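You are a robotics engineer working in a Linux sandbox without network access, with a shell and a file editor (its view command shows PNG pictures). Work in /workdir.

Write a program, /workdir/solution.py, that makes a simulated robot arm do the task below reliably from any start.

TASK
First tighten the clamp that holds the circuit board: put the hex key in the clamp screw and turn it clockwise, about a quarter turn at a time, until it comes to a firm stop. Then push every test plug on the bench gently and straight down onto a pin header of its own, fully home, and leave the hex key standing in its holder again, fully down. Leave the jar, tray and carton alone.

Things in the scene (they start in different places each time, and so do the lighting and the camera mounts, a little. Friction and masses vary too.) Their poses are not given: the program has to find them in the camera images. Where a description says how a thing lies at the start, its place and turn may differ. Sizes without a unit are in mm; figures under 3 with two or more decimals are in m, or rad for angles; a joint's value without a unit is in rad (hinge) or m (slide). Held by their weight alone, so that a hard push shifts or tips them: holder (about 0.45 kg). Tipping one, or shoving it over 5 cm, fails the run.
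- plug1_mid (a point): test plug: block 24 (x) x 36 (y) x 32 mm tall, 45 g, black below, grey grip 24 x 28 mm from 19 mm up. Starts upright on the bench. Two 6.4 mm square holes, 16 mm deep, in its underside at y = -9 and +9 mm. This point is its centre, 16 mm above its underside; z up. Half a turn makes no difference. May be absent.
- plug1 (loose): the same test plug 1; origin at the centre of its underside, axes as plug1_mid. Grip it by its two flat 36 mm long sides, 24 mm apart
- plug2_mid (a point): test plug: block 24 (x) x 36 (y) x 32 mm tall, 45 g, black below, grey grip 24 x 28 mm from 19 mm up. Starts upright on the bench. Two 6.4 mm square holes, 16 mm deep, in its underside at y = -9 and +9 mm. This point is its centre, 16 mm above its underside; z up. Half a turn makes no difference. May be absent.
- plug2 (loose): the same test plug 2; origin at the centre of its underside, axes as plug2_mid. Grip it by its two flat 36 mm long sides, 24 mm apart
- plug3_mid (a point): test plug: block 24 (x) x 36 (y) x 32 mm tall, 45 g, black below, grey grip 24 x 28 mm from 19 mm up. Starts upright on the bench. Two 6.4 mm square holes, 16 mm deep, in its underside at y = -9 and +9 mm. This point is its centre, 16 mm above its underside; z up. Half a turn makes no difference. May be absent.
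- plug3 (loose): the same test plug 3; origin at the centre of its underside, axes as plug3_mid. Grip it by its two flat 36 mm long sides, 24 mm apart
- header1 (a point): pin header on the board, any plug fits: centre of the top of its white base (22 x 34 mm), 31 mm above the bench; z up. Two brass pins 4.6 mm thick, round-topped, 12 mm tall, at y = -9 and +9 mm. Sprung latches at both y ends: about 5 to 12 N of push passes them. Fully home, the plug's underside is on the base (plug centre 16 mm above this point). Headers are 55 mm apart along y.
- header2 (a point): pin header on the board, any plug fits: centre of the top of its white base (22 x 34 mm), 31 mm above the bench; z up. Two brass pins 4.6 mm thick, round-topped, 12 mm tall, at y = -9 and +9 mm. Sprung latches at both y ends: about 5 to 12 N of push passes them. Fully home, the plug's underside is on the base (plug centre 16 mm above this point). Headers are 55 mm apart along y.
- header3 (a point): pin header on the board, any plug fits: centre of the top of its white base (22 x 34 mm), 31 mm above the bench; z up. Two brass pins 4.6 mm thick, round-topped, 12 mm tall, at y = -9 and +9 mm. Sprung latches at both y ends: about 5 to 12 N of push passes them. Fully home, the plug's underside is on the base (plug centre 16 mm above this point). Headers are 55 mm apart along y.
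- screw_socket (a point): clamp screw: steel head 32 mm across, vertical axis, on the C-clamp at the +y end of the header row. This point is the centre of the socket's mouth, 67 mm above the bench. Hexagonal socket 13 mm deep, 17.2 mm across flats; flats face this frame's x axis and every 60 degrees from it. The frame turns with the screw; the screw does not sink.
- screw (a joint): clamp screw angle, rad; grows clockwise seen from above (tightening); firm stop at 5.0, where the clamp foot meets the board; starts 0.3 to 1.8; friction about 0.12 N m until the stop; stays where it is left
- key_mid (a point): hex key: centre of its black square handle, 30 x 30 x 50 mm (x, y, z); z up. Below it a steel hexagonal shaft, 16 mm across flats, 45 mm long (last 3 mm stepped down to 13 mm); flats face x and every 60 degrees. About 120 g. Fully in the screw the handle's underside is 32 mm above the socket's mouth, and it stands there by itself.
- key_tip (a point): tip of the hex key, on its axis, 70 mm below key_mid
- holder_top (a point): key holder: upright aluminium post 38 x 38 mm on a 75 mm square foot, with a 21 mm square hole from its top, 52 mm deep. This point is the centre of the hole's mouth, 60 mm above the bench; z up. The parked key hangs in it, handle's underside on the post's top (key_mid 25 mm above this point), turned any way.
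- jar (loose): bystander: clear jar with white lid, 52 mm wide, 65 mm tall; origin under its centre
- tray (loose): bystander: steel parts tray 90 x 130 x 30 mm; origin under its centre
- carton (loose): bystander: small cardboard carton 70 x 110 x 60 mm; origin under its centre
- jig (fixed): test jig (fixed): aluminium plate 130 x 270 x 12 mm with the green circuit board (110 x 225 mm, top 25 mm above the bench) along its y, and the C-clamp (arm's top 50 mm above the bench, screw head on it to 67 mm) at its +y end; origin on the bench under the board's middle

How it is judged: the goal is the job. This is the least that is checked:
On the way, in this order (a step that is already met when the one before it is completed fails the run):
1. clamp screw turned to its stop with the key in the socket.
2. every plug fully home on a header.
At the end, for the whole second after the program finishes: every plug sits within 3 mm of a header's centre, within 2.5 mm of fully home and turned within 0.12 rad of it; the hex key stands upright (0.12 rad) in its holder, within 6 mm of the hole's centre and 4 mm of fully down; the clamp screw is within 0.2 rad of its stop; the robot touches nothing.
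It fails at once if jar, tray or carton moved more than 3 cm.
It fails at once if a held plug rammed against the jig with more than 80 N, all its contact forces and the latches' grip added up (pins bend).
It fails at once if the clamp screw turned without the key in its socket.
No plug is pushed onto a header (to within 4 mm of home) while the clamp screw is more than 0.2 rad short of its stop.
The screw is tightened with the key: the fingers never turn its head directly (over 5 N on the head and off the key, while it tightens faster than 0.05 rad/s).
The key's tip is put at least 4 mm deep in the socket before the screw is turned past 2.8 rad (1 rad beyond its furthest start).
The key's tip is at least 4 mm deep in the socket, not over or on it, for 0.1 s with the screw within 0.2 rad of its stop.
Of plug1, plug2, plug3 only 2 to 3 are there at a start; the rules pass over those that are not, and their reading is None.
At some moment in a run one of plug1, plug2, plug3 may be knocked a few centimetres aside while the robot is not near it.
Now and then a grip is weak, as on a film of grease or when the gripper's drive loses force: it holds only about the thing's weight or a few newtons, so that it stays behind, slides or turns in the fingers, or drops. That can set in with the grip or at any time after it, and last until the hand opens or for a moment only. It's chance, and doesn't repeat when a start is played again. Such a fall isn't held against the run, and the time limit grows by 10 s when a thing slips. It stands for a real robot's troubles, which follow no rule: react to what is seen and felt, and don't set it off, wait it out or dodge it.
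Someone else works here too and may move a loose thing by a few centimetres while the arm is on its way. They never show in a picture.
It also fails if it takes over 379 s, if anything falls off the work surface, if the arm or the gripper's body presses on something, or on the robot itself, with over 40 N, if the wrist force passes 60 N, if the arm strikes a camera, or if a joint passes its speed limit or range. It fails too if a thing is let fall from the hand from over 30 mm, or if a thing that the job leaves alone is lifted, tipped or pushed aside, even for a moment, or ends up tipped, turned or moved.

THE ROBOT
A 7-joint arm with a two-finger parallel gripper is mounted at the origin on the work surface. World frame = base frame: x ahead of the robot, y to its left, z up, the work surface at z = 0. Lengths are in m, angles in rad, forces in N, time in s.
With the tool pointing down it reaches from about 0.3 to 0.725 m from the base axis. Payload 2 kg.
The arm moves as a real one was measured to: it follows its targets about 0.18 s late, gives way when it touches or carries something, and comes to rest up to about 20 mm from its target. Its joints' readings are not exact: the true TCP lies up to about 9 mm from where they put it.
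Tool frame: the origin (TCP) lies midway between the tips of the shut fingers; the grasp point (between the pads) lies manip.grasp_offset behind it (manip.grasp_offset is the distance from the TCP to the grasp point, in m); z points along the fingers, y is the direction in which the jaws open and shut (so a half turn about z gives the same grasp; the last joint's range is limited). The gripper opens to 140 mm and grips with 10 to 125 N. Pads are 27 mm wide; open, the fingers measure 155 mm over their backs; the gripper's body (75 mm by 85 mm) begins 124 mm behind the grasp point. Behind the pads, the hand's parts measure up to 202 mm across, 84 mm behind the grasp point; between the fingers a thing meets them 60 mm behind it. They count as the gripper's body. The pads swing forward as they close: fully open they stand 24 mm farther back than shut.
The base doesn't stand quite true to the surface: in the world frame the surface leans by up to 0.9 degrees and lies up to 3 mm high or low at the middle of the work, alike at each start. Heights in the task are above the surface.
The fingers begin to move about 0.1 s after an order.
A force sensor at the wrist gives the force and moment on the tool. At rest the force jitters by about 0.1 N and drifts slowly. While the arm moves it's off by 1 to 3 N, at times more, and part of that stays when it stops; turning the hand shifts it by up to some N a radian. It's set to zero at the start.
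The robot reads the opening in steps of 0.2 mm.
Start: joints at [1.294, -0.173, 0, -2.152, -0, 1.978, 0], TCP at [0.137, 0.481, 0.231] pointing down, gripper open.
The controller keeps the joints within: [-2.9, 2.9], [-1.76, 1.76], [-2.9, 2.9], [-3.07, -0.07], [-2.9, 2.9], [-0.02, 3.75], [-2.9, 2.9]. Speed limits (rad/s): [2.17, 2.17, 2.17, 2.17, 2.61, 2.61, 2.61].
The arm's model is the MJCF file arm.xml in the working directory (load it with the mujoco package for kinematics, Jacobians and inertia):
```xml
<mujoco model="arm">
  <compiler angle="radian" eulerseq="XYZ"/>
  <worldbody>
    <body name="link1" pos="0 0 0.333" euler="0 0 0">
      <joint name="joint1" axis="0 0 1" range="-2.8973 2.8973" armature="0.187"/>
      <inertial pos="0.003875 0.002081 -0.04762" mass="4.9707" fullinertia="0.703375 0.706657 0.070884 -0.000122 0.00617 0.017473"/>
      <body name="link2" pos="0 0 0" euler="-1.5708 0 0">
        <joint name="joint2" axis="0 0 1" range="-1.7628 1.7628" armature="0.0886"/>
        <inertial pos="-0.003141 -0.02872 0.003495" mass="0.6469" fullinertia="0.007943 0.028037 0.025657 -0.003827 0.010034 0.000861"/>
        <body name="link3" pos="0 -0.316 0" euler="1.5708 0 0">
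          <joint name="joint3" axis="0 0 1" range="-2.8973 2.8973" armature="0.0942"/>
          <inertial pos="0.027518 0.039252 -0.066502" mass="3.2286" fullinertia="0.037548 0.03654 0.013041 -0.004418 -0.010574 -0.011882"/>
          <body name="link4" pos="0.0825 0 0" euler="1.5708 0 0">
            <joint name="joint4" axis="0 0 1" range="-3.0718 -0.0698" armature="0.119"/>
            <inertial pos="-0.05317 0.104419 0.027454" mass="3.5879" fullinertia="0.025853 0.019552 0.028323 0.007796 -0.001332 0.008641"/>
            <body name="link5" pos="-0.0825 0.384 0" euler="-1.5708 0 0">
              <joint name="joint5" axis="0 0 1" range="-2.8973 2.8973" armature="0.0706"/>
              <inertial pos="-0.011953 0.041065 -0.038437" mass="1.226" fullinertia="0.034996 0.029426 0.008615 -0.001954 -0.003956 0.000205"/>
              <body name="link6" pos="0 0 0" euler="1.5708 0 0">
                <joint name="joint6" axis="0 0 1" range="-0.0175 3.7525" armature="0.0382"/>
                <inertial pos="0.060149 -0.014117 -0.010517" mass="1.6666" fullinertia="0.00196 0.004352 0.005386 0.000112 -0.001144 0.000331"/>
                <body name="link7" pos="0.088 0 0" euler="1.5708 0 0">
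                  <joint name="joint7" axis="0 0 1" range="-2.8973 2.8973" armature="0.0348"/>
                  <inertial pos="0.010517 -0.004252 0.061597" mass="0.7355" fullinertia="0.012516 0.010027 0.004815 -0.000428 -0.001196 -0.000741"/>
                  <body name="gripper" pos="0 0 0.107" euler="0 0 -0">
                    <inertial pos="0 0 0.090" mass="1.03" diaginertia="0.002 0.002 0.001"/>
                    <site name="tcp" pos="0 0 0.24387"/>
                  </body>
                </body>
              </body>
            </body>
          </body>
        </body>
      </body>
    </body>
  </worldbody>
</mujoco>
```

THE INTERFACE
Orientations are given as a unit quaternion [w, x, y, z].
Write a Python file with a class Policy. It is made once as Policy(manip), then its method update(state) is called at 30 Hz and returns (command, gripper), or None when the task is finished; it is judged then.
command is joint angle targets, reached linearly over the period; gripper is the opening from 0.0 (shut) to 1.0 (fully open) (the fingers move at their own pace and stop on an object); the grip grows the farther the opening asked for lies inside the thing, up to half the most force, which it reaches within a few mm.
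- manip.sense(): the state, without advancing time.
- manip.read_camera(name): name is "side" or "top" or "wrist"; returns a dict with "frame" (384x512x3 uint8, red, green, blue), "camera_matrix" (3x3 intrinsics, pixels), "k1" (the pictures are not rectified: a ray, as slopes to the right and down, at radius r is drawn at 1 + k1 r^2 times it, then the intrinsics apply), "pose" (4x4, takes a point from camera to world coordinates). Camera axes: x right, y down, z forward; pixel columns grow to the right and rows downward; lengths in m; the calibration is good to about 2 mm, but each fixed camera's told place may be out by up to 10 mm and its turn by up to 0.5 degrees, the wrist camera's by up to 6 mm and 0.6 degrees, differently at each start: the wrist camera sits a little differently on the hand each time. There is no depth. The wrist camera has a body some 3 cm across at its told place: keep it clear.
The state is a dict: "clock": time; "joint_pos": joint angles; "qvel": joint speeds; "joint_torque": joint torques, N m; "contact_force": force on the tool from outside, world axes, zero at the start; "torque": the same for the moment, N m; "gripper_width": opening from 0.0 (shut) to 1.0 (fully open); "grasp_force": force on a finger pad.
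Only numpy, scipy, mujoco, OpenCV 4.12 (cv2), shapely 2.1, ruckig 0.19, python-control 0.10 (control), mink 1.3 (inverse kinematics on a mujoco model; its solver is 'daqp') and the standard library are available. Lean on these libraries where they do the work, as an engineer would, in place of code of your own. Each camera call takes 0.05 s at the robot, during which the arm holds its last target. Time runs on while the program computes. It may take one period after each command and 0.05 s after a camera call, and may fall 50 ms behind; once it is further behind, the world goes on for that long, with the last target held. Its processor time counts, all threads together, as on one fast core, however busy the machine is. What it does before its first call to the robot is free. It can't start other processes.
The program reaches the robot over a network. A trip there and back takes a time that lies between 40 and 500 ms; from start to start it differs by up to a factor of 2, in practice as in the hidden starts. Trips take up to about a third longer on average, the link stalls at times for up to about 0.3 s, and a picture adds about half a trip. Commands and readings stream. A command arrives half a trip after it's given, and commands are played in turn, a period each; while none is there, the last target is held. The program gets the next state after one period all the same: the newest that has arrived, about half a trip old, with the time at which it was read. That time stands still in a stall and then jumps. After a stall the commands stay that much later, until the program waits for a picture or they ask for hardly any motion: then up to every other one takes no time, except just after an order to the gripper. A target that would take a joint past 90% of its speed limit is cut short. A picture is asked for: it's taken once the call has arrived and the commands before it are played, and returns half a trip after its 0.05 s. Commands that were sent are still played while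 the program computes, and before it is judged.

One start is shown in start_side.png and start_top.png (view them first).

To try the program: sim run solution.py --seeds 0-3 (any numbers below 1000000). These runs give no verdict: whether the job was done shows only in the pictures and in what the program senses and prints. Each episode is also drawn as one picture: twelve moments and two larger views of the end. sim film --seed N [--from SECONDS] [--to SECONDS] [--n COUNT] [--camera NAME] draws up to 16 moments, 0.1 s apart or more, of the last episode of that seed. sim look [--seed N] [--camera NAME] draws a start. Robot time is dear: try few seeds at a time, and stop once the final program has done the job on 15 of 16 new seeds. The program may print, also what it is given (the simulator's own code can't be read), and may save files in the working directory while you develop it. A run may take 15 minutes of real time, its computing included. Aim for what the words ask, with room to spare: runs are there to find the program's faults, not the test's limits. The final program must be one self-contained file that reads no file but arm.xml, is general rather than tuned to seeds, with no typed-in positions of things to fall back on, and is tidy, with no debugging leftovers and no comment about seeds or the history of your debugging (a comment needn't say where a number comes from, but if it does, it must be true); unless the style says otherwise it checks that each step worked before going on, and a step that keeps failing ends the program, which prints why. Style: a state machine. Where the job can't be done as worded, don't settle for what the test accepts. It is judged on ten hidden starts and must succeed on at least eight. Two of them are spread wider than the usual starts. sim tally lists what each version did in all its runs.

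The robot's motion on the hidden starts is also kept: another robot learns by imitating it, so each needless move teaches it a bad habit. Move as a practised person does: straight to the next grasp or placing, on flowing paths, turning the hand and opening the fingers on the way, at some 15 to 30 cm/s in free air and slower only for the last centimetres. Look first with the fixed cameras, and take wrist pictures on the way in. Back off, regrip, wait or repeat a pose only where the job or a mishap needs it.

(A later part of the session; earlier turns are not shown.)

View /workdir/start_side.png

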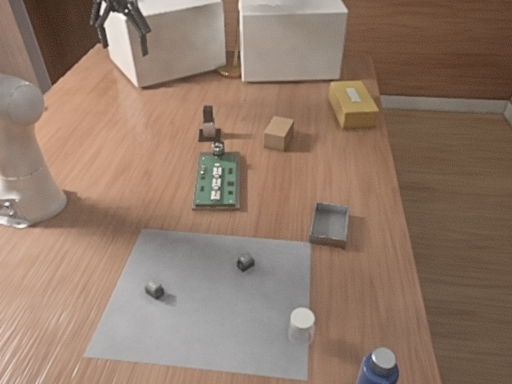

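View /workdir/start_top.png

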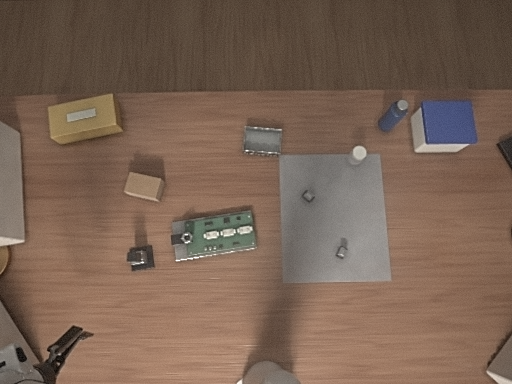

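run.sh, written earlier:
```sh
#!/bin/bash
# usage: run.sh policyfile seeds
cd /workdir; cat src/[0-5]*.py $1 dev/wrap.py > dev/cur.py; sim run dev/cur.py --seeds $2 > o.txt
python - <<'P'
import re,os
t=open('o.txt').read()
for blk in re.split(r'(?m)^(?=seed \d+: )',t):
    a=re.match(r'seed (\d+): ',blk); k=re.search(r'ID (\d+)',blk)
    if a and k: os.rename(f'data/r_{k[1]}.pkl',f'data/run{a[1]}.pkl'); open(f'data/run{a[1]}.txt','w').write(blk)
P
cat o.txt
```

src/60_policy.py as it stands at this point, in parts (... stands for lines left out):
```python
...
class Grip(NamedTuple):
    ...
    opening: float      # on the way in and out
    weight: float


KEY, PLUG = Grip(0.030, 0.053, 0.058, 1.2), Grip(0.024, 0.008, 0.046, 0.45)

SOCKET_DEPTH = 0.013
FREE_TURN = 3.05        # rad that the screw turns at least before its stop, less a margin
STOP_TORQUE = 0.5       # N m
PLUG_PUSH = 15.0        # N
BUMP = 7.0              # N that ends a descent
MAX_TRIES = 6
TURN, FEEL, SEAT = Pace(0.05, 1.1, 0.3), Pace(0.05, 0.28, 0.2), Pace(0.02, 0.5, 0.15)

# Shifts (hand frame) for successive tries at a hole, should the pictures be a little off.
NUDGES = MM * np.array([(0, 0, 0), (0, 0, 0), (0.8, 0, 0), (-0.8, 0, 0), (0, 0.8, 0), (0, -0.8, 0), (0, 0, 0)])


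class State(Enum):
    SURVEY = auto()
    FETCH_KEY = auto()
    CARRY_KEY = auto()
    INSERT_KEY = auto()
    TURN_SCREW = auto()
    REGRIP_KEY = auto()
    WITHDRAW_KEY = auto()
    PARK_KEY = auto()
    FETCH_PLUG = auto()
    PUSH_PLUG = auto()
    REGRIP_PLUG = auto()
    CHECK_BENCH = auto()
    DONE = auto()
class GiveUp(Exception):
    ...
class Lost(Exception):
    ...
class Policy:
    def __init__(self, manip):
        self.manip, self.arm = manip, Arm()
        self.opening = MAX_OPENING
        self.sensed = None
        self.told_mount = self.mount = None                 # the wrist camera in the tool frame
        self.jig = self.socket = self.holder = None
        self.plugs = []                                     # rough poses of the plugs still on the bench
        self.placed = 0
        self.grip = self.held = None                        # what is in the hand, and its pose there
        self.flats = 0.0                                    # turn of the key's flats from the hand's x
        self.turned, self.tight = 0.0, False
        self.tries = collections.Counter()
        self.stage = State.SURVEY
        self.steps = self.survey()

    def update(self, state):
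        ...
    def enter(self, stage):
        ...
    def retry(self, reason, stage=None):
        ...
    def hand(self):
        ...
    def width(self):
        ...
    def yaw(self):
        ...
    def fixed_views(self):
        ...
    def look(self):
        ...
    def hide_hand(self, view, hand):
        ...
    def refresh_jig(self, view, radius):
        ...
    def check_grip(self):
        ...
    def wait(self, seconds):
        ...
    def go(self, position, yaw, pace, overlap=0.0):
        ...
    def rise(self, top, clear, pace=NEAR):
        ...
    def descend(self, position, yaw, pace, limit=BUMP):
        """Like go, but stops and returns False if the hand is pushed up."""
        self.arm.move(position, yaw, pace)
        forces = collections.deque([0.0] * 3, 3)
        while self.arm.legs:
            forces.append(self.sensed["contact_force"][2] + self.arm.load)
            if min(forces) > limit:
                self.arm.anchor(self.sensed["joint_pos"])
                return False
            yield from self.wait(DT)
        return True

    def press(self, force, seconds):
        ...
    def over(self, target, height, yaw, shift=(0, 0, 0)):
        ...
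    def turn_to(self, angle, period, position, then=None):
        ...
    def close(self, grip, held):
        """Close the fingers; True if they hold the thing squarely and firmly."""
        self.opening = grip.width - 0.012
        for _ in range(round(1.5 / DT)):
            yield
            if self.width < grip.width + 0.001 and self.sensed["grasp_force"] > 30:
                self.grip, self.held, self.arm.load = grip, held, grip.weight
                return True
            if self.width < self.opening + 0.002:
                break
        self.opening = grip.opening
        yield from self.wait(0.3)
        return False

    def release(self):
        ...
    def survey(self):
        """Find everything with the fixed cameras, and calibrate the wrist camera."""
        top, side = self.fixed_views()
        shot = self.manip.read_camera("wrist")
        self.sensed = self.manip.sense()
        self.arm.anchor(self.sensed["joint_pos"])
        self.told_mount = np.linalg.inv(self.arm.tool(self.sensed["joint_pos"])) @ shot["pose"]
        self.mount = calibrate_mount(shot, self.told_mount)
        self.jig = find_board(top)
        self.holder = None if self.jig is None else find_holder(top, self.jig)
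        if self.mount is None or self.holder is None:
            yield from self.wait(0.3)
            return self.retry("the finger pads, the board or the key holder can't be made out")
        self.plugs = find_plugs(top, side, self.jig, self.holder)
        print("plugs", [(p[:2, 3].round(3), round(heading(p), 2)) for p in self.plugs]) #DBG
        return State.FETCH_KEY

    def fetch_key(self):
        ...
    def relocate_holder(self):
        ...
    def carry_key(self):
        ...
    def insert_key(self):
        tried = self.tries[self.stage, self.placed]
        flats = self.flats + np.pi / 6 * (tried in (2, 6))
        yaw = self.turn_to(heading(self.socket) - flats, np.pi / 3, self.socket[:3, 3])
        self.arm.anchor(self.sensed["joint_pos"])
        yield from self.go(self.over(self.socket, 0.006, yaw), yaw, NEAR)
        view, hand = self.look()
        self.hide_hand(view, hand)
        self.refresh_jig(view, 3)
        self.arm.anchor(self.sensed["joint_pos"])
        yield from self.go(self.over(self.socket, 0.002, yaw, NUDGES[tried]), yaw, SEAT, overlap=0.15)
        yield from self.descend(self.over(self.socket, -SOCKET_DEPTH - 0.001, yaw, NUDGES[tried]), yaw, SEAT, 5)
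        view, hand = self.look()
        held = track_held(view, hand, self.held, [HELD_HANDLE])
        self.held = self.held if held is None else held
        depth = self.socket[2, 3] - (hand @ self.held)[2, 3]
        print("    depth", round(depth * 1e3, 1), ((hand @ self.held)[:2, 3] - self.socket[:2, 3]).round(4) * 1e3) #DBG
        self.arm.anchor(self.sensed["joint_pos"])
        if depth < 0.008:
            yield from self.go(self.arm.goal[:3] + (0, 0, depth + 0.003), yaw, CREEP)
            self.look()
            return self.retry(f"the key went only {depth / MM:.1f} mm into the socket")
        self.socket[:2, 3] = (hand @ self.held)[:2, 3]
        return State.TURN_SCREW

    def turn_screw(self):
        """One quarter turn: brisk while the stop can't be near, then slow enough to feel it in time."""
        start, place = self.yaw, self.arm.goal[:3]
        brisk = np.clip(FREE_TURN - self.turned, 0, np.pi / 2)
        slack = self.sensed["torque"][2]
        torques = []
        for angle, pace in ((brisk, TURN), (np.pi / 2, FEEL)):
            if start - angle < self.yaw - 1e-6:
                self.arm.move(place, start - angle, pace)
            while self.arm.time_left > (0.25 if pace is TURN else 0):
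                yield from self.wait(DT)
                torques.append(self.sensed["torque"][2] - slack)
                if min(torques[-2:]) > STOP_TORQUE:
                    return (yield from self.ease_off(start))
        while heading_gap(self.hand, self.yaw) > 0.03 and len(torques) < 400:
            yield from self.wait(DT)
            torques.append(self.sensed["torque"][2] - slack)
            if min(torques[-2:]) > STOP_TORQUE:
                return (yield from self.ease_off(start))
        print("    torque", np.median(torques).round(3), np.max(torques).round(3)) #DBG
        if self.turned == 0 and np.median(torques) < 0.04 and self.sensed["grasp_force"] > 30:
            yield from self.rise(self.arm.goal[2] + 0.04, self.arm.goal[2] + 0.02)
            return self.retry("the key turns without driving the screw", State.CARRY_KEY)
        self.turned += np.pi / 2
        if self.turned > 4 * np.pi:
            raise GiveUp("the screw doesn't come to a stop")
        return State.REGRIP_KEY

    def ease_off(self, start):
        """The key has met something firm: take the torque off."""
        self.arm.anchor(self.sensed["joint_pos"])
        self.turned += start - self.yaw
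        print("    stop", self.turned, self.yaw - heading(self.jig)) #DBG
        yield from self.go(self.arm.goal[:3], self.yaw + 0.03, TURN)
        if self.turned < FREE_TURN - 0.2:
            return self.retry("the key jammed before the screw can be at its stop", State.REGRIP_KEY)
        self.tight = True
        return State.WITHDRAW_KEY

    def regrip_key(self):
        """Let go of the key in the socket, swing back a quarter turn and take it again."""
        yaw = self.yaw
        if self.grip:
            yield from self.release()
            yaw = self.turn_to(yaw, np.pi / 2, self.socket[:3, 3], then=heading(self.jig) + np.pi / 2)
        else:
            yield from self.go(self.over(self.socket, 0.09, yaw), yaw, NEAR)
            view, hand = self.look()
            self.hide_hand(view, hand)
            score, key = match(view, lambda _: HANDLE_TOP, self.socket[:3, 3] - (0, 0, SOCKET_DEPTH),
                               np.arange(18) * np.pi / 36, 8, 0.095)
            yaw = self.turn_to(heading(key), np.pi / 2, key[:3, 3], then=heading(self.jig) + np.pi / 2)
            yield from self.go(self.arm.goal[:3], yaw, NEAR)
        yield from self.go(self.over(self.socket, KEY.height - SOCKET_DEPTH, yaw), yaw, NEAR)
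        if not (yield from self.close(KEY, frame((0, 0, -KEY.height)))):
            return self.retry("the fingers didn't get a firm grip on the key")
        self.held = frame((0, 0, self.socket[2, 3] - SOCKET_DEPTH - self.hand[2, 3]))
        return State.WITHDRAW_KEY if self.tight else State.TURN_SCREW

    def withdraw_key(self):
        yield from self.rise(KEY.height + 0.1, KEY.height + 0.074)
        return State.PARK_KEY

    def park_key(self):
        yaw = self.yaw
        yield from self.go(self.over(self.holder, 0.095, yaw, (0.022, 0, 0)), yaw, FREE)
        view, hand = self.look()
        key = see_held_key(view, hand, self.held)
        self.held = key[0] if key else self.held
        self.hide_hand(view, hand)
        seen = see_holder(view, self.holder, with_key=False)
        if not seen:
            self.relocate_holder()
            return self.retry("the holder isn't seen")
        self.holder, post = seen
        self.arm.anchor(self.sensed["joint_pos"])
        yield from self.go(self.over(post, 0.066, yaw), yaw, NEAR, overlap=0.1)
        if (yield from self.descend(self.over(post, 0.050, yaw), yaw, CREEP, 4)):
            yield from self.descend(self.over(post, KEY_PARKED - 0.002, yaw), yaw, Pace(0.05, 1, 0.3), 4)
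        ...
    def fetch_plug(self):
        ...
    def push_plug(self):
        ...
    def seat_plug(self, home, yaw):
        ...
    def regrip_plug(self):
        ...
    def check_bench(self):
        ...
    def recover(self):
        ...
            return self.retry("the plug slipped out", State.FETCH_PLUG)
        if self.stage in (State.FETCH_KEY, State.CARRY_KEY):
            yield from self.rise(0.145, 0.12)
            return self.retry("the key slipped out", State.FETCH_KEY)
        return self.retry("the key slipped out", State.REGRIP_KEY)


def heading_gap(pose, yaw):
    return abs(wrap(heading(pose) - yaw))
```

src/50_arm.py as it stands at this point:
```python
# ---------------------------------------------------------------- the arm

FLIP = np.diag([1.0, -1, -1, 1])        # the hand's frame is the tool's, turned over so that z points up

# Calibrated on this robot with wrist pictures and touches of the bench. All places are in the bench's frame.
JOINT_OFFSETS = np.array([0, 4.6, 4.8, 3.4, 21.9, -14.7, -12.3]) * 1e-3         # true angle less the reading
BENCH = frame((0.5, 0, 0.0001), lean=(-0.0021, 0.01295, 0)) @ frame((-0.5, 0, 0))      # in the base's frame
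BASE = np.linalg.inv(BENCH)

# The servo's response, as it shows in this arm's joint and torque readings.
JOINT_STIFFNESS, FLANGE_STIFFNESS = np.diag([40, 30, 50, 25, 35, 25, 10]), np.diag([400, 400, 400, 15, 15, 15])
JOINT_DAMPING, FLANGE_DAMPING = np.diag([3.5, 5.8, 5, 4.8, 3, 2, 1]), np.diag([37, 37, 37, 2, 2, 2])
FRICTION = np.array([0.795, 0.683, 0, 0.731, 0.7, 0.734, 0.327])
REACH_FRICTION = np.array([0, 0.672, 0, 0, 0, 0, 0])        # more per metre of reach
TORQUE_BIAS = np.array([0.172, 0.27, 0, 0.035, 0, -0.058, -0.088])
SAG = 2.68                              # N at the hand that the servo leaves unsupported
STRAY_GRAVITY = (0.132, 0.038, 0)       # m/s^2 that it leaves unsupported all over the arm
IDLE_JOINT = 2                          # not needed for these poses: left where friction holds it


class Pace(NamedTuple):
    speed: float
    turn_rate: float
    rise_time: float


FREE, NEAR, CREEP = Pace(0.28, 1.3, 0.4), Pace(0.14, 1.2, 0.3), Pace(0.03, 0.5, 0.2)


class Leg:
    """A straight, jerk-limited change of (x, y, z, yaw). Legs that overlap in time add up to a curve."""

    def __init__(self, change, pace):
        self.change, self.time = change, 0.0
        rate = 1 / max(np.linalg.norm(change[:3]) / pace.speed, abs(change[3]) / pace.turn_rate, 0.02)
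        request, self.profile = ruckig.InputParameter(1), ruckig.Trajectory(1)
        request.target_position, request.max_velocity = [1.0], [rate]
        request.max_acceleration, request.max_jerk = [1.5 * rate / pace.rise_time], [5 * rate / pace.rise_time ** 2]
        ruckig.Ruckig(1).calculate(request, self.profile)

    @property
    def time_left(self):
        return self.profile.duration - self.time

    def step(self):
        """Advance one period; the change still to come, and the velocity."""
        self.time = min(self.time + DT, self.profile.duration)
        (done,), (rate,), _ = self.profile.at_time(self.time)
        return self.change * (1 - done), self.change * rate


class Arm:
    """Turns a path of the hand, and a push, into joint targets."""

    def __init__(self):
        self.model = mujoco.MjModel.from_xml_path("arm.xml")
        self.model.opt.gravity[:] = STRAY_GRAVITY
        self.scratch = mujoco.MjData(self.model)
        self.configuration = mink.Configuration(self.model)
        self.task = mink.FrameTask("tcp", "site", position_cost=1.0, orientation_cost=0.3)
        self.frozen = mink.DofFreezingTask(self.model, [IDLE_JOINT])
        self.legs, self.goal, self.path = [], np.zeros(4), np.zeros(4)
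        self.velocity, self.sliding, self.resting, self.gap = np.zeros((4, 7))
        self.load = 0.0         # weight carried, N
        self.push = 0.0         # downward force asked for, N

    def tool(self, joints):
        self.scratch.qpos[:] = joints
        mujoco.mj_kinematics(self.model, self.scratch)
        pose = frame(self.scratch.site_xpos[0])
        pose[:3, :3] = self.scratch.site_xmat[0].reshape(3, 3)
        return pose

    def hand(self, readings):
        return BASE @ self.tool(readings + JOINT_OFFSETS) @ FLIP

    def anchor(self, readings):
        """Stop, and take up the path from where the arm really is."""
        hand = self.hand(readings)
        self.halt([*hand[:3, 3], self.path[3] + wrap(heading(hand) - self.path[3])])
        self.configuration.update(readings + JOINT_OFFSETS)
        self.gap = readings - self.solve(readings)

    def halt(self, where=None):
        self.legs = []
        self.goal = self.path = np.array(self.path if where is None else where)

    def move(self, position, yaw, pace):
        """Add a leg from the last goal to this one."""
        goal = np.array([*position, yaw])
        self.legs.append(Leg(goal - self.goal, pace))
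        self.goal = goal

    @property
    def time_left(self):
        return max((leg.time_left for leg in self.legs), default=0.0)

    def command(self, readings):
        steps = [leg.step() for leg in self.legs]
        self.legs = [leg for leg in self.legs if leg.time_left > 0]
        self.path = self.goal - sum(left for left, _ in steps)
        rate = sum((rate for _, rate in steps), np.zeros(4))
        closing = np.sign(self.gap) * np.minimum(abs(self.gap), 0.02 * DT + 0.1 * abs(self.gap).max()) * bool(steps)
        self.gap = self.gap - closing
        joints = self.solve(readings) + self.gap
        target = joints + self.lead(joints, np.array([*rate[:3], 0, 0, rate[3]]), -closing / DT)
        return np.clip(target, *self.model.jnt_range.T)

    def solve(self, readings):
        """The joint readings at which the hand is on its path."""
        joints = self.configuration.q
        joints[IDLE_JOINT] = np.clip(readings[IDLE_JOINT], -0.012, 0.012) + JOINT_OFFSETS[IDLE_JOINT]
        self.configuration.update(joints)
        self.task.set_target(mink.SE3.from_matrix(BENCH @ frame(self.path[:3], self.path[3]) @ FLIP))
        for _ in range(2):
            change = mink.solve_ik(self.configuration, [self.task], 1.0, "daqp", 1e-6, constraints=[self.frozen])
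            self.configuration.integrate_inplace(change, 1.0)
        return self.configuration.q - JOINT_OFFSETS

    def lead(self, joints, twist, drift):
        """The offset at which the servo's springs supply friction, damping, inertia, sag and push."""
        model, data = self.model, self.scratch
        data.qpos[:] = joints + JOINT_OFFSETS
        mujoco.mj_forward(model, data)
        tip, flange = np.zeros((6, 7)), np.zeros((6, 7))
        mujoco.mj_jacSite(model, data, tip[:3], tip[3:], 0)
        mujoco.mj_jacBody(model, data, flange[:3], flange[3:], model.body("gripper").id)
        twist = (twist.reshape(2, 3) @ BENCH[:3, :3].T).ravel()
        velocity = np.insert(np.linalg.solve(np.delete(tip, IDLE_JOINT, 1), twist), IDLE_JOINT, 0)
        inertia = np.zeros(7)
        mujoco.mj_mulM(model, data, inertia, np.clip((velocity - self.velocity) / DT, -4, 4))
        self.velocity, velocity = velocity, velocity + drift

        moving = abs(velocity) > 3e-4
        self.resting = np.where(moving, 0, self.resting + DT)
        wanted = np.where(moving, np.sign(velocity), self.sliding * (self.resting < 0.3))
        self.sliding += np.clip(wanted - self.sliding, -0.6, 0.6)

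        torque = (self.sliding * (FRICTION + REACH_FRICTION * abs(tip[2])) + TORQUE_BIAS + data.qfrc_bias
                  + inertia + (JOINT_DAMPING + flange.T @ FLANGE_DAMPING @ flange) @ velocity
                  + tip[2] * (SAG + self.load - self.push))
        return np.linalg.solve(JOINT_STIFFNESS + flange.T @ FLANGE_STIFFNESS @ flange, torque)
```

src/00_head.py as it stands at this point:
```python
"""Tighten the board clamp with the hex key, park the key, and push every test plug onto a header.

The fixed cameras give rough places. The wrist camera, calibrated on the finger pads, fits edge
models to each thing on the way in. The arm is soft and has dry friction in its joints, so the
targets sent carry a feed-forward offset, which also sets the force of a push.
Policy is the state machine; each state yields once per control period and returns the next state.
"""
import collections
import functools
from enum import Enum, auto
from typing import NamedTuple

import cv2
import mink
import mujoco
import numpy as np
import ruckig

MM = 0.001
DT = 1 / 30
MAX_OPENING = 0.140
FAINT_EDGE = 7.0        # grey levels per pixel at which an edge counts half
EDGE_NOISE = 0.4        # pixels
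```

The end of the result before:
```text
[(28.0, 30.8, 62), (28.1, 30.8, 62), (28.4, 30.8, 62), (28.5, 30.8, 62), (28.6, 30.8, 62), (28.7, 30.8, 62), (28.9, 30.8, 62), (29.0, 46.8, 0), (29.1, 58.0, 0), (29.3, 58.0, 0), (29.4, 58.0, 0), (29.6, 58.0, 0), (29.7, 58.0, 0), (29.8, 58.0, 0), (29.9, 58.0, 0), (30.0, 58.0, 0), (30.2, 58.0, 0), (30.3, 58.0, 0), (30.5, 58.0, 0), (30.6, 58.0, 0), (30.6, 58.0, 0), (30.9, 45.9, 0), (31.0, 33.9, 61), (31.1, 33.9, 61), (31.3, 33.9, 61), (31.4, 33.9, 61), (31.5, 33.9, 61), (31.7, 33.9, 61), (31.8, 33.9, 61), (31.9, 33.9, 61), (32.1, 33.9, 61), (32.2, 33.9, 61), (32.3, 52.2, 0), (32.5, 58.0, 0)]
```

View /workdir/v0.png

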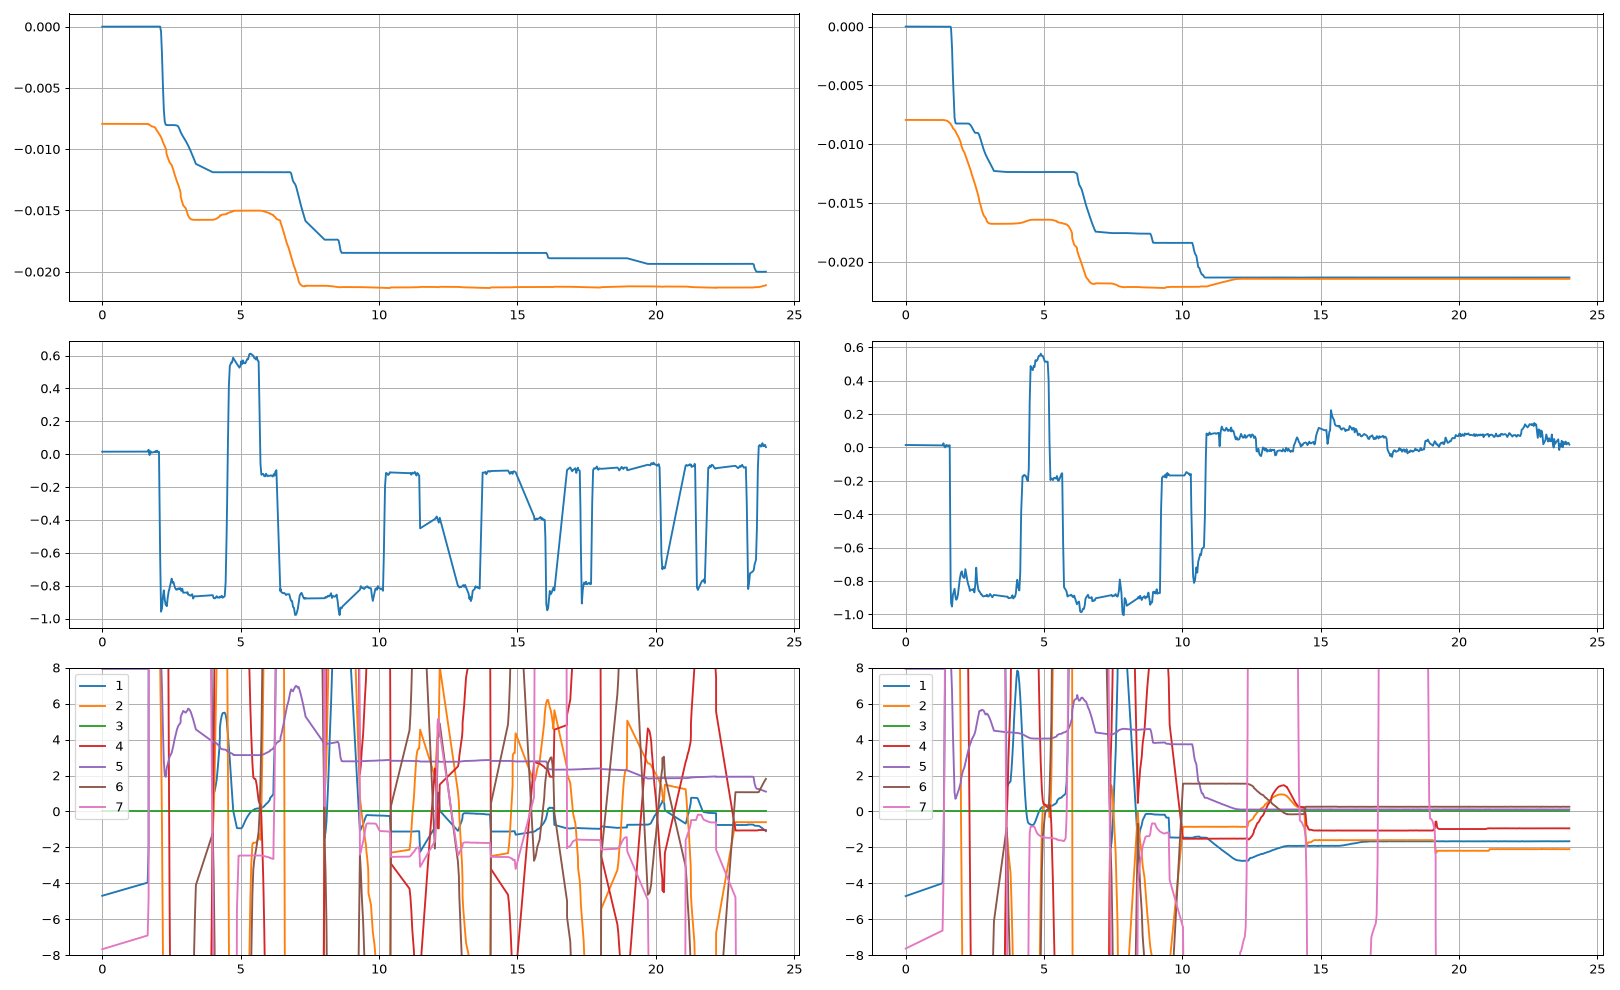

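```bash
cd /workdir; sed -i 's/0.731, 0.7, 0.734/0.731, 0.88, 0.734/' src/50_arm.py; python - <<'E'
s=open('src/60_policy.py').read()
s=s.replace('''FREE_TURN = 3.05        # rad that the screw turns at least before its stop, less a margin
STOP_TORQUE = 0.5       # N m
''','''SCREW_STOP, SCREW_START = 5.0, (0.3, 1.8)       # rad, clockwise from the jig's x
STOP_TORQUE = 0.09      # N m above the running torque
WIND_UP = 0.08          # rad by which the key gives under the running torque
''').replace("Pace(0.05, 0.28, 0.2)","Pace(0.05, 0.2, 0.15)")
s=s.replace('''        self.turned, self.tight = 0.0, False
''','''        self.turned, self.tight = 0.0, False
        self.stops = []                                     # turns of the hand at which the stop may come
        self.running_torque = 0.15
''')
a=s.index("    def turn_screw"); b=s.index("    def withdraw_key")
s=s[:a]+'''    def turn_screw(self):
        """One quarter turn: brisk where the stop can't be, slow enough to feel it in time where it can."""
        start, place, stroke = self.yaw, self.arm.goal[:3], np.pi / 2 + WIND_UP
        marks = [stop + margin - self.turned for stop in self.stops for margin in (0, 0.5)][:-1] or [0]
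        legs = [(min(mark, stroke), pace) for mark, pace in zip(marks + [stroke], itertools.cycle((TURN, FEEL)))]
        legs = [(angle, pace) for angle, pace in legs if angle > 0]
        torques, widest = [], 0.0
        for _ in range(round(15 / DT)):
            if legs and self.arm.time_left < 0.15:
                angle, pace = legs.pop(0)
                self.arm.move(place, start - angle, pace)
            yield from self.wait(DT)
            torques.append(self.sensed["torque"][2])
            widest = max(widest, self.width)
            if len(torques) > 15 and np.median(torques[-3:]) > self.running_torque + STOP_TORQUE:
                return (yield from self.ease_off(start))
            if not legs and not self.arm.legs and (pace is TURN or abs(wrap(heading(self.hand) - self.yaw)) < 0.02):
                break
        running = np.median(torques[len(torques) // 2:])
        print("    torque", running.round(3), np.max(torques).round(3), round(widest * 1e3, 1)) #DBG
        yield from self.go(place, self.yaw + WIND_UP, TURN, overlap=0.1)
        if widest > KEY.width + 0.007:
            self.stops = []
            yield from self.release()
            return self.retry("the key turned in the fingers", State.REGRIP_KEY)
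        if self.turned == 0:
            if running < 0.04:
                yield from self.rise(place[2] + 0.04, place[2] + 0.02)
                return self.retry("the key turns without driving the screw", State.CARRY_KEY)
            self.running_torque = running
        self.turned += np.pi / 2
        if self.turned > 3 * np.pi:
            raise GiveUp("the screw doesn't come to a stop")
        return State.REGRIP_KEY

    def ease_off(self, start):
        """The key has met something firm: take the torque off, and see if the head stands as at its stop."""
        self.arm.halt()
        yaw = self.yaw + wrap(heading(self.hand) - self.yaw) + 2 * WIND_UP
        print("    stop", round(self.turned + start - yaw + 2 * WIND_UP, 2), np.round(self.stops, 2)) #DBG
        self.turned += start - yaw
        yield from self.go(self.arm.goal[:3], yaw, TURN)
        view, hand = self.look()
        self.hide_hand(view, hand)
        seen = see_jig(view, self.jig, 3, range(3))
        short = wrap(SCREW_STOP + heading(seen[1]) - heading(seen[0]), np.pi / 3) if seen else 0
        print("    short", round(short, 3)) #DBG
        if abs(short) > 0.1 or self.turned < SCREW_STOP - SCREW_START[1] - 0.3:
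            return self.retry("the key stuck before the screw's stop", State.REGRIP_KEY)
        self.tight = True
        return State.WITHDRAW_KEY

    def regrip_key(self):
        """Take a fresh grip on the key where it stands in the socket, up to a quarter turn farther back."""
        if self.grip:
            square = self.yaw
            yield from self.release()
        else:
            view, hand = self.look()
            self.hide_hand(view, hand)
            score, key = match(view, lambda _: HANDLE_TOP, self.socket[:3, 3] - (0, 0, SOCKET_DEPTH),
                               np.arange(30) * np.pi / 60, 10, 0.095)
            print("    standing", score) #DBG
            square = heading(key)
        yaw = self.stroke_start + wrap(square - self.stroke_start, np.pi / 2)
        place = self.over(self.socket, KEY.height - SOCKET_DEPTH, yaw)
        yield from self.go((*place[:2], self.arm.goal[2]), yaw, NEAR, overlap=0.15)
        yield from self.go(place, yaw, NEAR)
        if not (yield from self.close(KEY, frame((0, 0, -KEY.height)))):
            return self.retry("the fingers didn't get a firm grip on the key")
        self.held = frame((0, 0, self.socket[2, 3] - SOCKET_DEPTH - self.hand[2, 3]))
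        return State.WITHDRAW_KEY if self.tight else State.TURN_SCREW

'''+s[b:]
s=s.replace('''        self.socket[:2, 3] = (hand @ self.held)[:2, 3]
''','''        self.stroke_start = yaw
        if self.turned == 0:
            angles = (heading(self.jig) - heading(self.socket)) % (np.pi / 3) + np.pi / 3 * np.arange(2, -2, -1)
            self.stops = [SCREW_STOP - a for a in angles if SCREW_START[0] - 0.08 < a < SCREW_START[1] + 0.08]
''').replace("        self.running_torque = 0.15\n","        self.running_torque, self.stroke_start = 0.15, 0.0\n")
s=s.replace('self.width < grip.width + 0.001 and self.sensed["grasp_force"] > 30','self.width < grip.width + 0.003 and self.sensed["grasp_force"] > 12')
s=s[:s.index("\n\ndef heading_gap")]
s=s.replace("            yield from self.go(self.arm.goal[:3] + (0, 0, depth + 0.003), yaw, CREEP)\n            self.look()\n","")
s=s.replace('''        self.arm.anchor(self.sensed["joint_pos"])
        yield from self.go(self.over(self.socket, 0.006, yaw), yaw, NEAR)''','''        self.arm.anchor(self.sensed["joint_pos"])
        if tried:
            yield from self.go((*self.arm.goal[:2], self.over(self.socket, 0.004, yaw)[2]), self.yaw, CREEP, 0.1)
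        yield from self.go(self.over(self.socket, 0.006, yaw), yaw, NEAR)''').replace("(tried in (2, 6))","(tried in (3, 6))")
s=s.replace("NUDGES = MM * np.array([(0, 0, 0), (0, 0, 0), (0.8, 0, 0), (-0.8, 0, 0), (0, 0.8, 0), (0, -0.8, 0), (0, 0, 0)])","NUDGES = MM * np.array([(0, 0, 0), (-0.6, 0, 0), (0.6, 0, 0), (0, 0, 0), (0, 0.7, 0), (0, -0.7, 0), (-0.6, 0, 0)])")
open('src/60_policy.py','w').write(s)
E
sed -i 's/^import functools/import functools\nimport itertools/' src/00_head.py; dev/run.sh src/60_policy.py 2-4 | cut -c1-250
```

```text
seed 2: ran (68.22 s, 1.28 s of it while the program computed)
  peaks (forces smoothed over 0.04 s; joint_speed as a share of its limit): {'wrist_N': 14.07, 'joint_speed': 0.61}; upsets: ['plug2 was moved 19 mm at 33.4 s', 'plug3 knocked at 60.3 s']
  printed:
    plugs [(array([ 0.514, -0.343]), np.float64(0.7)), (array([ 0.381, -0.223]), np.float64(0.7))]
    1.4 FETCH_KEY
        err [-0.9  0.4  0.3] [ 0. -0.] [0.1 0.2 0.1] 58.0 0
        3 holder [455.3, 324.8, -0.1, 1219.3, -0.3, 0.1, 1085.7] [0.8, 0.92]
    6.2 CARRY_KEY
        err [-1.4  0.1  0.5] [1. 0.] [ 0.  -0.1 -1.1] 28.3 62
        4 held [-0.9, 0.0, 0.3, 1.4] [0.71]
        4 shaft 0.52 0.83 0.44 [0.1, 0.3, 0.1, -5.4] [0.71, 0.88]
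        4 jig [593.0, 101.6, -0.1, -243.5, 1.0, 1.4, 503.6] [0.75, 0.61, 0.66, 0.0, 1.0, 1.0]
    8.0 INSERT_KEY
        err [ 0.1 -0.   0.2] [1. 0.] [ 0.2  0.1 -1. ] 28.3 62
        5 jig [592.6, 101.5, -0.0, -244.0, 1.0, 2.7, 493.2] [0.91, 0.74, 0.64, 1.0, 1.0, 1.0]
        err [0.1 0.  1.1] [-1. -0.] [-0.  -0.2 -0.2] 28.3 62
        6 held [0.1, 0.0, 0.1, 0.4] [0.73]
        depth 12.8 [0.1 0.1]
    11.2 TURN_SCREW
        torque 0.144 0.163 28.3
    13.5 REGRIP_KEY
    16.2 TURN_SCREW
        torque 0.136 0.184 28.3
    18.7 REGRIP_KEY
    21.4 TURN_SCREW
        stop 3.69 [3.4  4.45]
        err [ 0.1 -0.5  0.7] [-1.  0.] [-0.  -0.  -0.2] 28.3 61
        7 jig [592.9, 101.4, -0.1, -243.6, 1.4, 0.4, 243.6] [0.71, 0.68, 0.68, 0.0, 1.0, 1.0]
        short 0.008
    25.1 WITHDRAW_KEY
    25.4 PARK_KEY
        err [ 2.5 -2.7 -0.1] [ 1. -1.] [ 0.2  0.1 -1.5] 28.3 61
        8 held [-0.6, 0.0, 0.1, -7.0] [0.91]
        8 shaft 0.52 0.94 0.59 [0.1, 0.0, 0.1, -3.3] [0.96, 0.96]
        8 holder [455.2, 324.7, 0.0, 1221.3, -0.1, 0.7, 0.0] [0.95, 0.93]
        err [0.4 0.8 2.5] [-2. -2.] [-0.3 -0.2  0.2] 28.3 61
        9 held [-0.1, 0.0, 0.2, -2.1] [0.78]
        proud 0.8
    30.6 FETCH_PLUG
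        err [-0.6  0.7  0.4] [1. 1.] [-0.8  0.1  0.1] 45.9 0
        10 plug 0.77 [522.8, -344.6, -0.1, 2283.0] [0.83]
    37.5 PUSH_PLUG
        err [-1.4 -0.6 -0.5] [4. 1.] [-1.   0.3 -0.5] 21.2 63
        11 held [1.9, 0.3, -0.3, -3.3] [0.76]
        11 jig [593.1, 99.6, -0.1, -242.3, 0.6, 0.1, 0.0] [0.0, 0.79, 0.57, 1.0, 1.0, 1.0]
        err [-0.9  0.  -0.6] [1. 1.] [-0.8  0.9 13.4] 21.2 65
        12 held [0.2, 0.2, -0.3, -5.1] [0.63]
        home -0.6 -0.3 13.4
    43.8 FETCH_PLUG
        err [-0.1  0.2 -0.2] [1. 1.] [-0.8 -0.2  0. ] 45.9 0
        13 plug 0.46 [370.0, -228.7, -0.0, 648.9] [0.6]
        13 plug 0.48 [370.0, -228.7, -0.0, 648.9] [0.6]
    48.3 PUSH_PLUG
        err [-2.  -0.9 -0.1] [4. 1.] [-0.8  0.3 -0.4] 21.2 63
        14 held [1.2, 0.2, -0.3, -16.6] [0.78]
        14 jig [593.2, 99.6, -0.5, -242.0, 0.4, 0.4, 247.6] [0.79, 0.65, 0.75, 1.0, 1.0]
        err [-1.1 -0.3 -0.3] [1. 1.] [-0.8  1.3 13.3] 21.2 65
        15 held [0.1, 0.1, -0.2, -3.8] [0.59]
        15 slid [1.6, 0.3, -1.8, -58.6] [0.68]
        home -0.3 -0.2 13.3
    54.6 FETCH_PLUG
    54.6 CHECK_BENCH
    plugs [(array([0.532, 0.238]), np.float64(0.17))]
    CHECK_BENCH: a plug is left on the bench
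    54.9 FETCH_PLUG
        err [-0.4 -2.8 -0.2] [3. 2.] [-0.8 -0.1  0.2] 45.9 0
        18 plug 0.33 [566.5, 247.8, -0.0, -86.7] [0.54]
        18 plug 0.36 [575.8, 255.8, -0.0, 1527.0] [0.61]
    FETCH_PLUG: no plug where one was expected
    57.8 FETCH_PLUG
    57.8 CHECK_BENCH
    plugs [(array([0.523, 0.427]), np.float64(1.4)), (array([0.449, 0.434]), np.float64(0.35)), (array([0.612, 0.347]), np.float64(1.4))]
    CHECK_BENCH: a plug is left on the bench
    58.1 FETCH_PLUG
        err [-0.7 -1.7  0.4] [0. 3.] [-0.6 -0.3  0.1] 45.9 0
        21 plug 0.31 [496.1, 462.8, 0.0, 1561.3] [0.26]
        21 plug 0.26 [495.5, 376.2, 0.0, 3030.5] [0.4]
    FETCH_PLUG: no plug where one was expected
    61.4 FETCH_PLUG
        err [-0.8 -0.7 -0.6] [3. 3.] [-0.7  0.1  0.1] 45.9 0
        22 plug 0.21 [460.2, 462.6, -0.0, 11.1] [0.24]
        22 plug 0.32 [450.9, 349.5, -0.0, 2756.6] [0.82]
    FETCH_PLUG: no plug where one was expected
    63.2 FETCH_PLUG
        err [-0.8 -1.8  0.4] [-0.  5.] [-0.6 -0.1 -0.1] 45.9 0
        23 plug 0.23 [627.1, 308.4, 0.0, 1443.0] [0.32]
        23 plug 0.34 [576.4, 256.9, -0.0, 1570.4] [0.66]
    FETCH_PLUG: no plug where one was expected
    65.2 FETCH_PLUG
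    65.2 CHECK_BENCH
    plugs []
    65.5 DONE
    ID 3551289
seed 3: ran (54.43 s, 0.56 s of it while the program computed)
  peaks (forces smoothed over 0.04 s; joint_speed as a share of its limit): {'wrist_N': 13.15, 'joint_speed': 0.5}; upsets: ['plug1 was moved 25 mm at 4.5 s', 'plug3 knocked at 31.7 s']
  printed:
    plugs [(array([ 0.462, -0.029]), np.float64(0.0)), (array([ 0.557, -0.186]), np.float64(0.35))]
    1.0 FETCH_KEY
        err [-0.8  0.8  0.1] [ 0. -0.] [-0.1 -0.  -0.3] 58.0 0
        3 holder [475.4, 259.3, -0.0, 1303.1, -2.6, 0.3, 1315.1] [0.82, 0.82]
    5.8 CARRY_KEY
        err [-1.3  0.3  0.7] [ 1. -0.] [-0.3 -0.  -1.3] 28.3 62
        4 held [-0.7, 0.0, 0.2, -1.3] [0.82]
        4 shaft 0.52 0.54 0.45 [0.3, 0.5, 0.1, -10.4] [0.82, 0.79]
        4 jig [636.3, 39.0, -0.1, 53.3, 0.2, -1.3, 707.1] [0.94, 0.73, 0.68, 0.0, 1.0, 1.0]
    7.3 INSERT_KEY
        err [0.2 0.1 0.1] [ 0. -1.] [-0.1 -0.2 -1.4] 28.3 62
        5 jig [636.7, 38.9, -0.1, 53.7, -0.1, -2.4, 723.0] [1.0, 0.81, 0.78, 0.0, 1.0, 1.0]
        err [0.2 0.1 1.1] [-1. -0.] [-0.2 -0.1 -0.5] 28.3 62
        6 held [-0.3, 0.0, 0.3, 4.7] [0.8]
        depth 12.6 [-0.2 -0.5]
    10.0 TURN_SCREW
        torque 0.146 0.164 28.3
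    12.3 REGRIP_KEY
    14.8 TURN_SCREW
        torque 0.149 0.179 28.3
    17.3 REGRIP_KEY
    19.8 TURN_SCREW
        stop 3.91 [3.63 4.68]
        err [ 0.5 -1.   0.8] [-2.  1.] [ 0.1 -0.2 -0.4] 28.3 61
        7 jig [636.9, 38.5, 0.2, 52.9, -0.4, -4.4, 228.9] [0.81, 0.81, 0.74, 1.0, 1.0, 1.0]
        short -0.007
    23.3 WITHDRAW_KEY
    23.5 PARK_KEY
        err [0.4 0.  0.2] [-0.  0.] [ 0.2  0.  -1.4] 28.3 61
        8 held [-0.6, 0.0, 0.1, 5.1] [0.71]
        8 shaft 0.52 0.77 0.57 [0.1, -0.3, 0.0, -7.3] [0.69, 0.83]
        8 holder [475.9, 258.5, 0.0, 1301.5, -0.2, 0.6, 0.0] [0.91, 0.96]
        err [0.5 0.5 2.1] [-2. -1.] [ 0.1 -0.3 -0.4] 28.3 61
        9 held [0.1, 0.0, 0.0, 0.2] [0.51]
        9 slid [3.1, 0.0, -10.6, 68.5] [0.76]
        proud -10.4
    28.5 FETCH_PLUG
        err [-0.9  0.4 -0.8] [4. 1.] [-0.3 -0.5  0.1] 45.9 0
        10 plug 0.67 [449.6, -2.4, -0.0, 4.8] [0.75]
    33.2 PUSH_PLUG
        err [-2.2 -0.1  0.8] [3. 1.] [-0.3 -0.7 -0.8] 21.2 63
        11 held [-0.4, 0.1, -0.4, -9.8] [0.78]
        11 jig [636.0, 36.9, -0.2, 52.9, 1.0, 0.1, 0.0] [0.0, 0.81, 0.61, 0.57, 1.0, 1.0]
        err [-0.8 -0.2 -0.4] [0. 1.] [-0.3 -0.6 13.2] 21.2 64
        12 held [0.2, -0.0, -0.2, -5.6] [0.64]
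        home -0.4 -0.2 13.2
    38.6 FETCH_PLUG
        err [-0.4 -0.  -0.3] [2. 1.] [-0.3 -0.6 -0.2] 45.9 0
        13 plug 0.13 [604.7, -209.9, -0.0, 359.1] [0.0]
        13 plug 0.52 [535.7, -107.2, -0.0, 454.6] [0.75]
    42.6 PUSH_PLUG
        err [-1.9 -0.7  0.1] [3. 1.] [-0.3 -0.5 -0.7] 23.6 10
        14 held [0.4, 0.2, -0.1, -7.3] [0.87]
        14 jig [636.0, 36.8, -0.1, 52.3, -0.1, 1.7, 239.1] [0.98, 0.63, 0.81, 1.0, 1.0]
        err [-0.9 -0.2 -4.2] [2. 1.] [ 0.2  0.3 10.9] 21.4 68
        15 held [0.8, 0.3, -0.1, -3.9] [0.61]
        home -4.2 -0.1 10.9
    PUSH_PLUG: the plug slid in the fingers
    47.6 REGRIP_PLUG
        err [-1.4 -0.3 -0. ] [4. 1.] [-0.1 -0.3 -0.1] 45.9 0
        on header 0.6732174057558359 0.0
        err [-0.8 -0.2 -0.7] [2. 1.] [-0.1 -0.2 12.9] 21.2 64
        17 held [-0.2, 0.1, -0.2, -2.8] [0.65]
        home -0.7 -0.2 12.9
    51.7 FETCH_PLUG
    51.7 CHECK_BENCH
    plugs []
    52.0 DONE
    ID 3687172
seed 4: ran (67.23 s, 0.28 s of it while the program computed)
  peaks (forces smoothed over 0.04 s; joint_speed as a share of its limit): {'wrist_N': 13.85, 'joint_speed': 0.68}
  printed:
    plugs [(array([ 0.473, -0.335]), np.float64(0.17)), (array([ 0.553, -0.25 ]), np.float64(2.97)), (array([ 0.479, -0.219]), np.float64(2.97))]
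    1.6 FETCH_KEY
        err [-0.8  0.3  0.4] [-1. -0.] [-0.1  0.2  0.2] 58.0 0
        3 holder [381.5, 410.3, -0.2, 1317.6, 0.1, -0.1, 1309.9] [0.82, 0.85]
    6.1 CARRY_KEY
        err [-0.4  0.1  0.4] [ 0. -0.] [ 0.1 -0.  -1.2] 28.3 62
        4 held [-0.9, 0.0, 0.4, 6.1] [0.78]
        4 shaft 0.52 0.83 0.57 [0.4, 0.0, 0.1, -12.1] [0.62, 1.0]
        4 jig [532.2, 90.8, -0.2, -247.5, 0.6, -1.5, 35.1] [0.99, 0.86, 0.62, 0.0, 1.0, 1.0]
    8.2 INSERT_KEY
        err [ 0.3  0.1 -0.4] [ 0. -0.] [-0.   0.1 -1. ] 28.3 62
        5 jig [532.1, 90.7, -0.3, -246.6, 0.6, -1.2, 32.2] [0.9, 0.87, 0.64, 0.0, 1.0, 1.0]
        err [0.4 0.1 1.6] [-1. -1.] [ 0.1 -0.2  0. ] 28.3 62
        6 held [-0.6, 0.0, 0.5, 8.3] [0.87]
        depth 12.0 [ 0.2 -0.9]
    11.1 TURN_SCREW
        torque 0.14 0.163 28.3
    13.5 REGRIP_KEY
    16.1 TURN_SCREW
        torque 0.138 0.165 28.3
    18.6 REGRIP_KEY
    21.2 TURN_SCREW
        stop 4.29 [3.99]
        err [ 0.4 -1.2  0.5] [-1. -0.] [-0.5  0.4 -0.2] 28.3 61
        7 jig [532.9, 90.2, 0.2, -245.6, -2.6, -3.0, 216.5] [0.71, 0.79, 0.73, 0.96, 1.0, 1.0]
        short -0.019
    25.4 WITHDRAW_KEY
    25.7 PARK_KEY
        err [-0.  -0.5  0.1] [0. 1.] [-0.3  0.6 -1.2] 28.3 61
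        8 held [-0.0, 0.0, 0.4, 4.5] [0.87]
        8 shaft 0.52 0.59 0.47 [0.2, 0.2, 0.2, -6.6] [0.78, 0.79]
        8 holder [382.0, 409.9, 0.0, 1315.8, 0.0, 0.3, 0.0] [0.95, 0.93]
        err [0.3 0.3 2.1] [-2. -1.] [ 0.1  0.7 -0.3] 28.3 61
        9 held [0.0, 0.0, 0.2, -2.4] [0.76]
        proud 0.3
    31.3 FETCH_PLUG
        err [-1.2  0.5  0.1] [2. 0.] [ 1.1  1.1 -0.2] 45.9 0
        10 plug 0.51 [479.1, -346.2, -0.0, 266.8] [0.74]
    37.3 PUSH_PLUG
        err [-1.4 -1.3 -0.5] [4. 1.] [ 1.3  0.8 -0.6] 21.2 63
        11 held [1.2, -0.0, 0.1, -8.6] [0.72]
        11 jig [531.5, 88.4, -0.3, -247.2, 0.7, -0.1, 0.0] [0.0, 0.87, 0.52, 0.86, 1.0, 1.0]
        err [-1.   0.1  0.2] [0. 1.] [ 1.   2.  13.8] 21.2 65
        12 held [0.1, 0.0, -0.1, -7.0] [0.68]
        home 0.2 -0.1 13.8
    43.7 FETCH_PLUG
        err [-1.2  0.7 -0.1] [3. 0.] [1.2 1.  0.2] 45.9 0
        13 plug 0.62 [554.5, -255.8, 0.0, 1315.7] [0.77]
    48.6 PUSH_PLUG
        err [-0.4 -0.7 -0.6] [4. 1.] [ 1.5  0.7 -0.8] 21.2 63
        14 held [2.1, -0.0, -0.2, -9.1] [0.66]
        14 jig [531.6, 88.4, -0.4, -246.5, -0.5, 0.5, 225.5] [1.0, 0.83, 0.61, 1.0, 1.0]
        err [-1.   0.   0.4] [1. 1.] [ 1.   1.8 13.8] 21.2 65
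        15 held [-0.1, 0.2, -0.1, -2.3] [0.56]
        15 slid [1.1, 0.2, -0.3, -63.4] [0.68]
        home 0.4 -0.1 13.8
    54.9 FETCH_PLUG
        err [-0.2  1.2 -0.5] [ 4. -0.] [1.3 0.8 0. ] 45.9 0
        16 plug 0.69 [486.1, -227.3, 0.0, 3035.4] [0.91]
    59.1 PUSH_PLUG
        err [-1.5 -1.1 -0.4] [4. 2.] [ 1.3  0.9 -0.7] 21.2 63
        17 held [1.2, 0.1, -0.4, -11.1] [0.74]
        17 jig [531.8, 88.4, -0.4, -246.6, -1.3, 0.1, 239.6] [0.98, 0.8, 0.68, 1.0]
        err [-1.1 -0.3 -0.8] [1. 1.] [ 1.3  1.6 12.9] 21.2 65
        18 held [0.1, 0.1, -0.2, 0.2] [0.63]
        home -0.8 -0.2 12.9
    65.2 FETCH_PLUG
    65.2 CHECK_BENCH
    65.6 DONE
    ID 3435766
seed 2 drawn, picture: /workdir/pics/film_37_2.png
seed 3 drawn, picture: /workdir/pics/film_37_3.png
seed 4 drawn, picture: /workdir/pics/film_37_4.png
3 run
```

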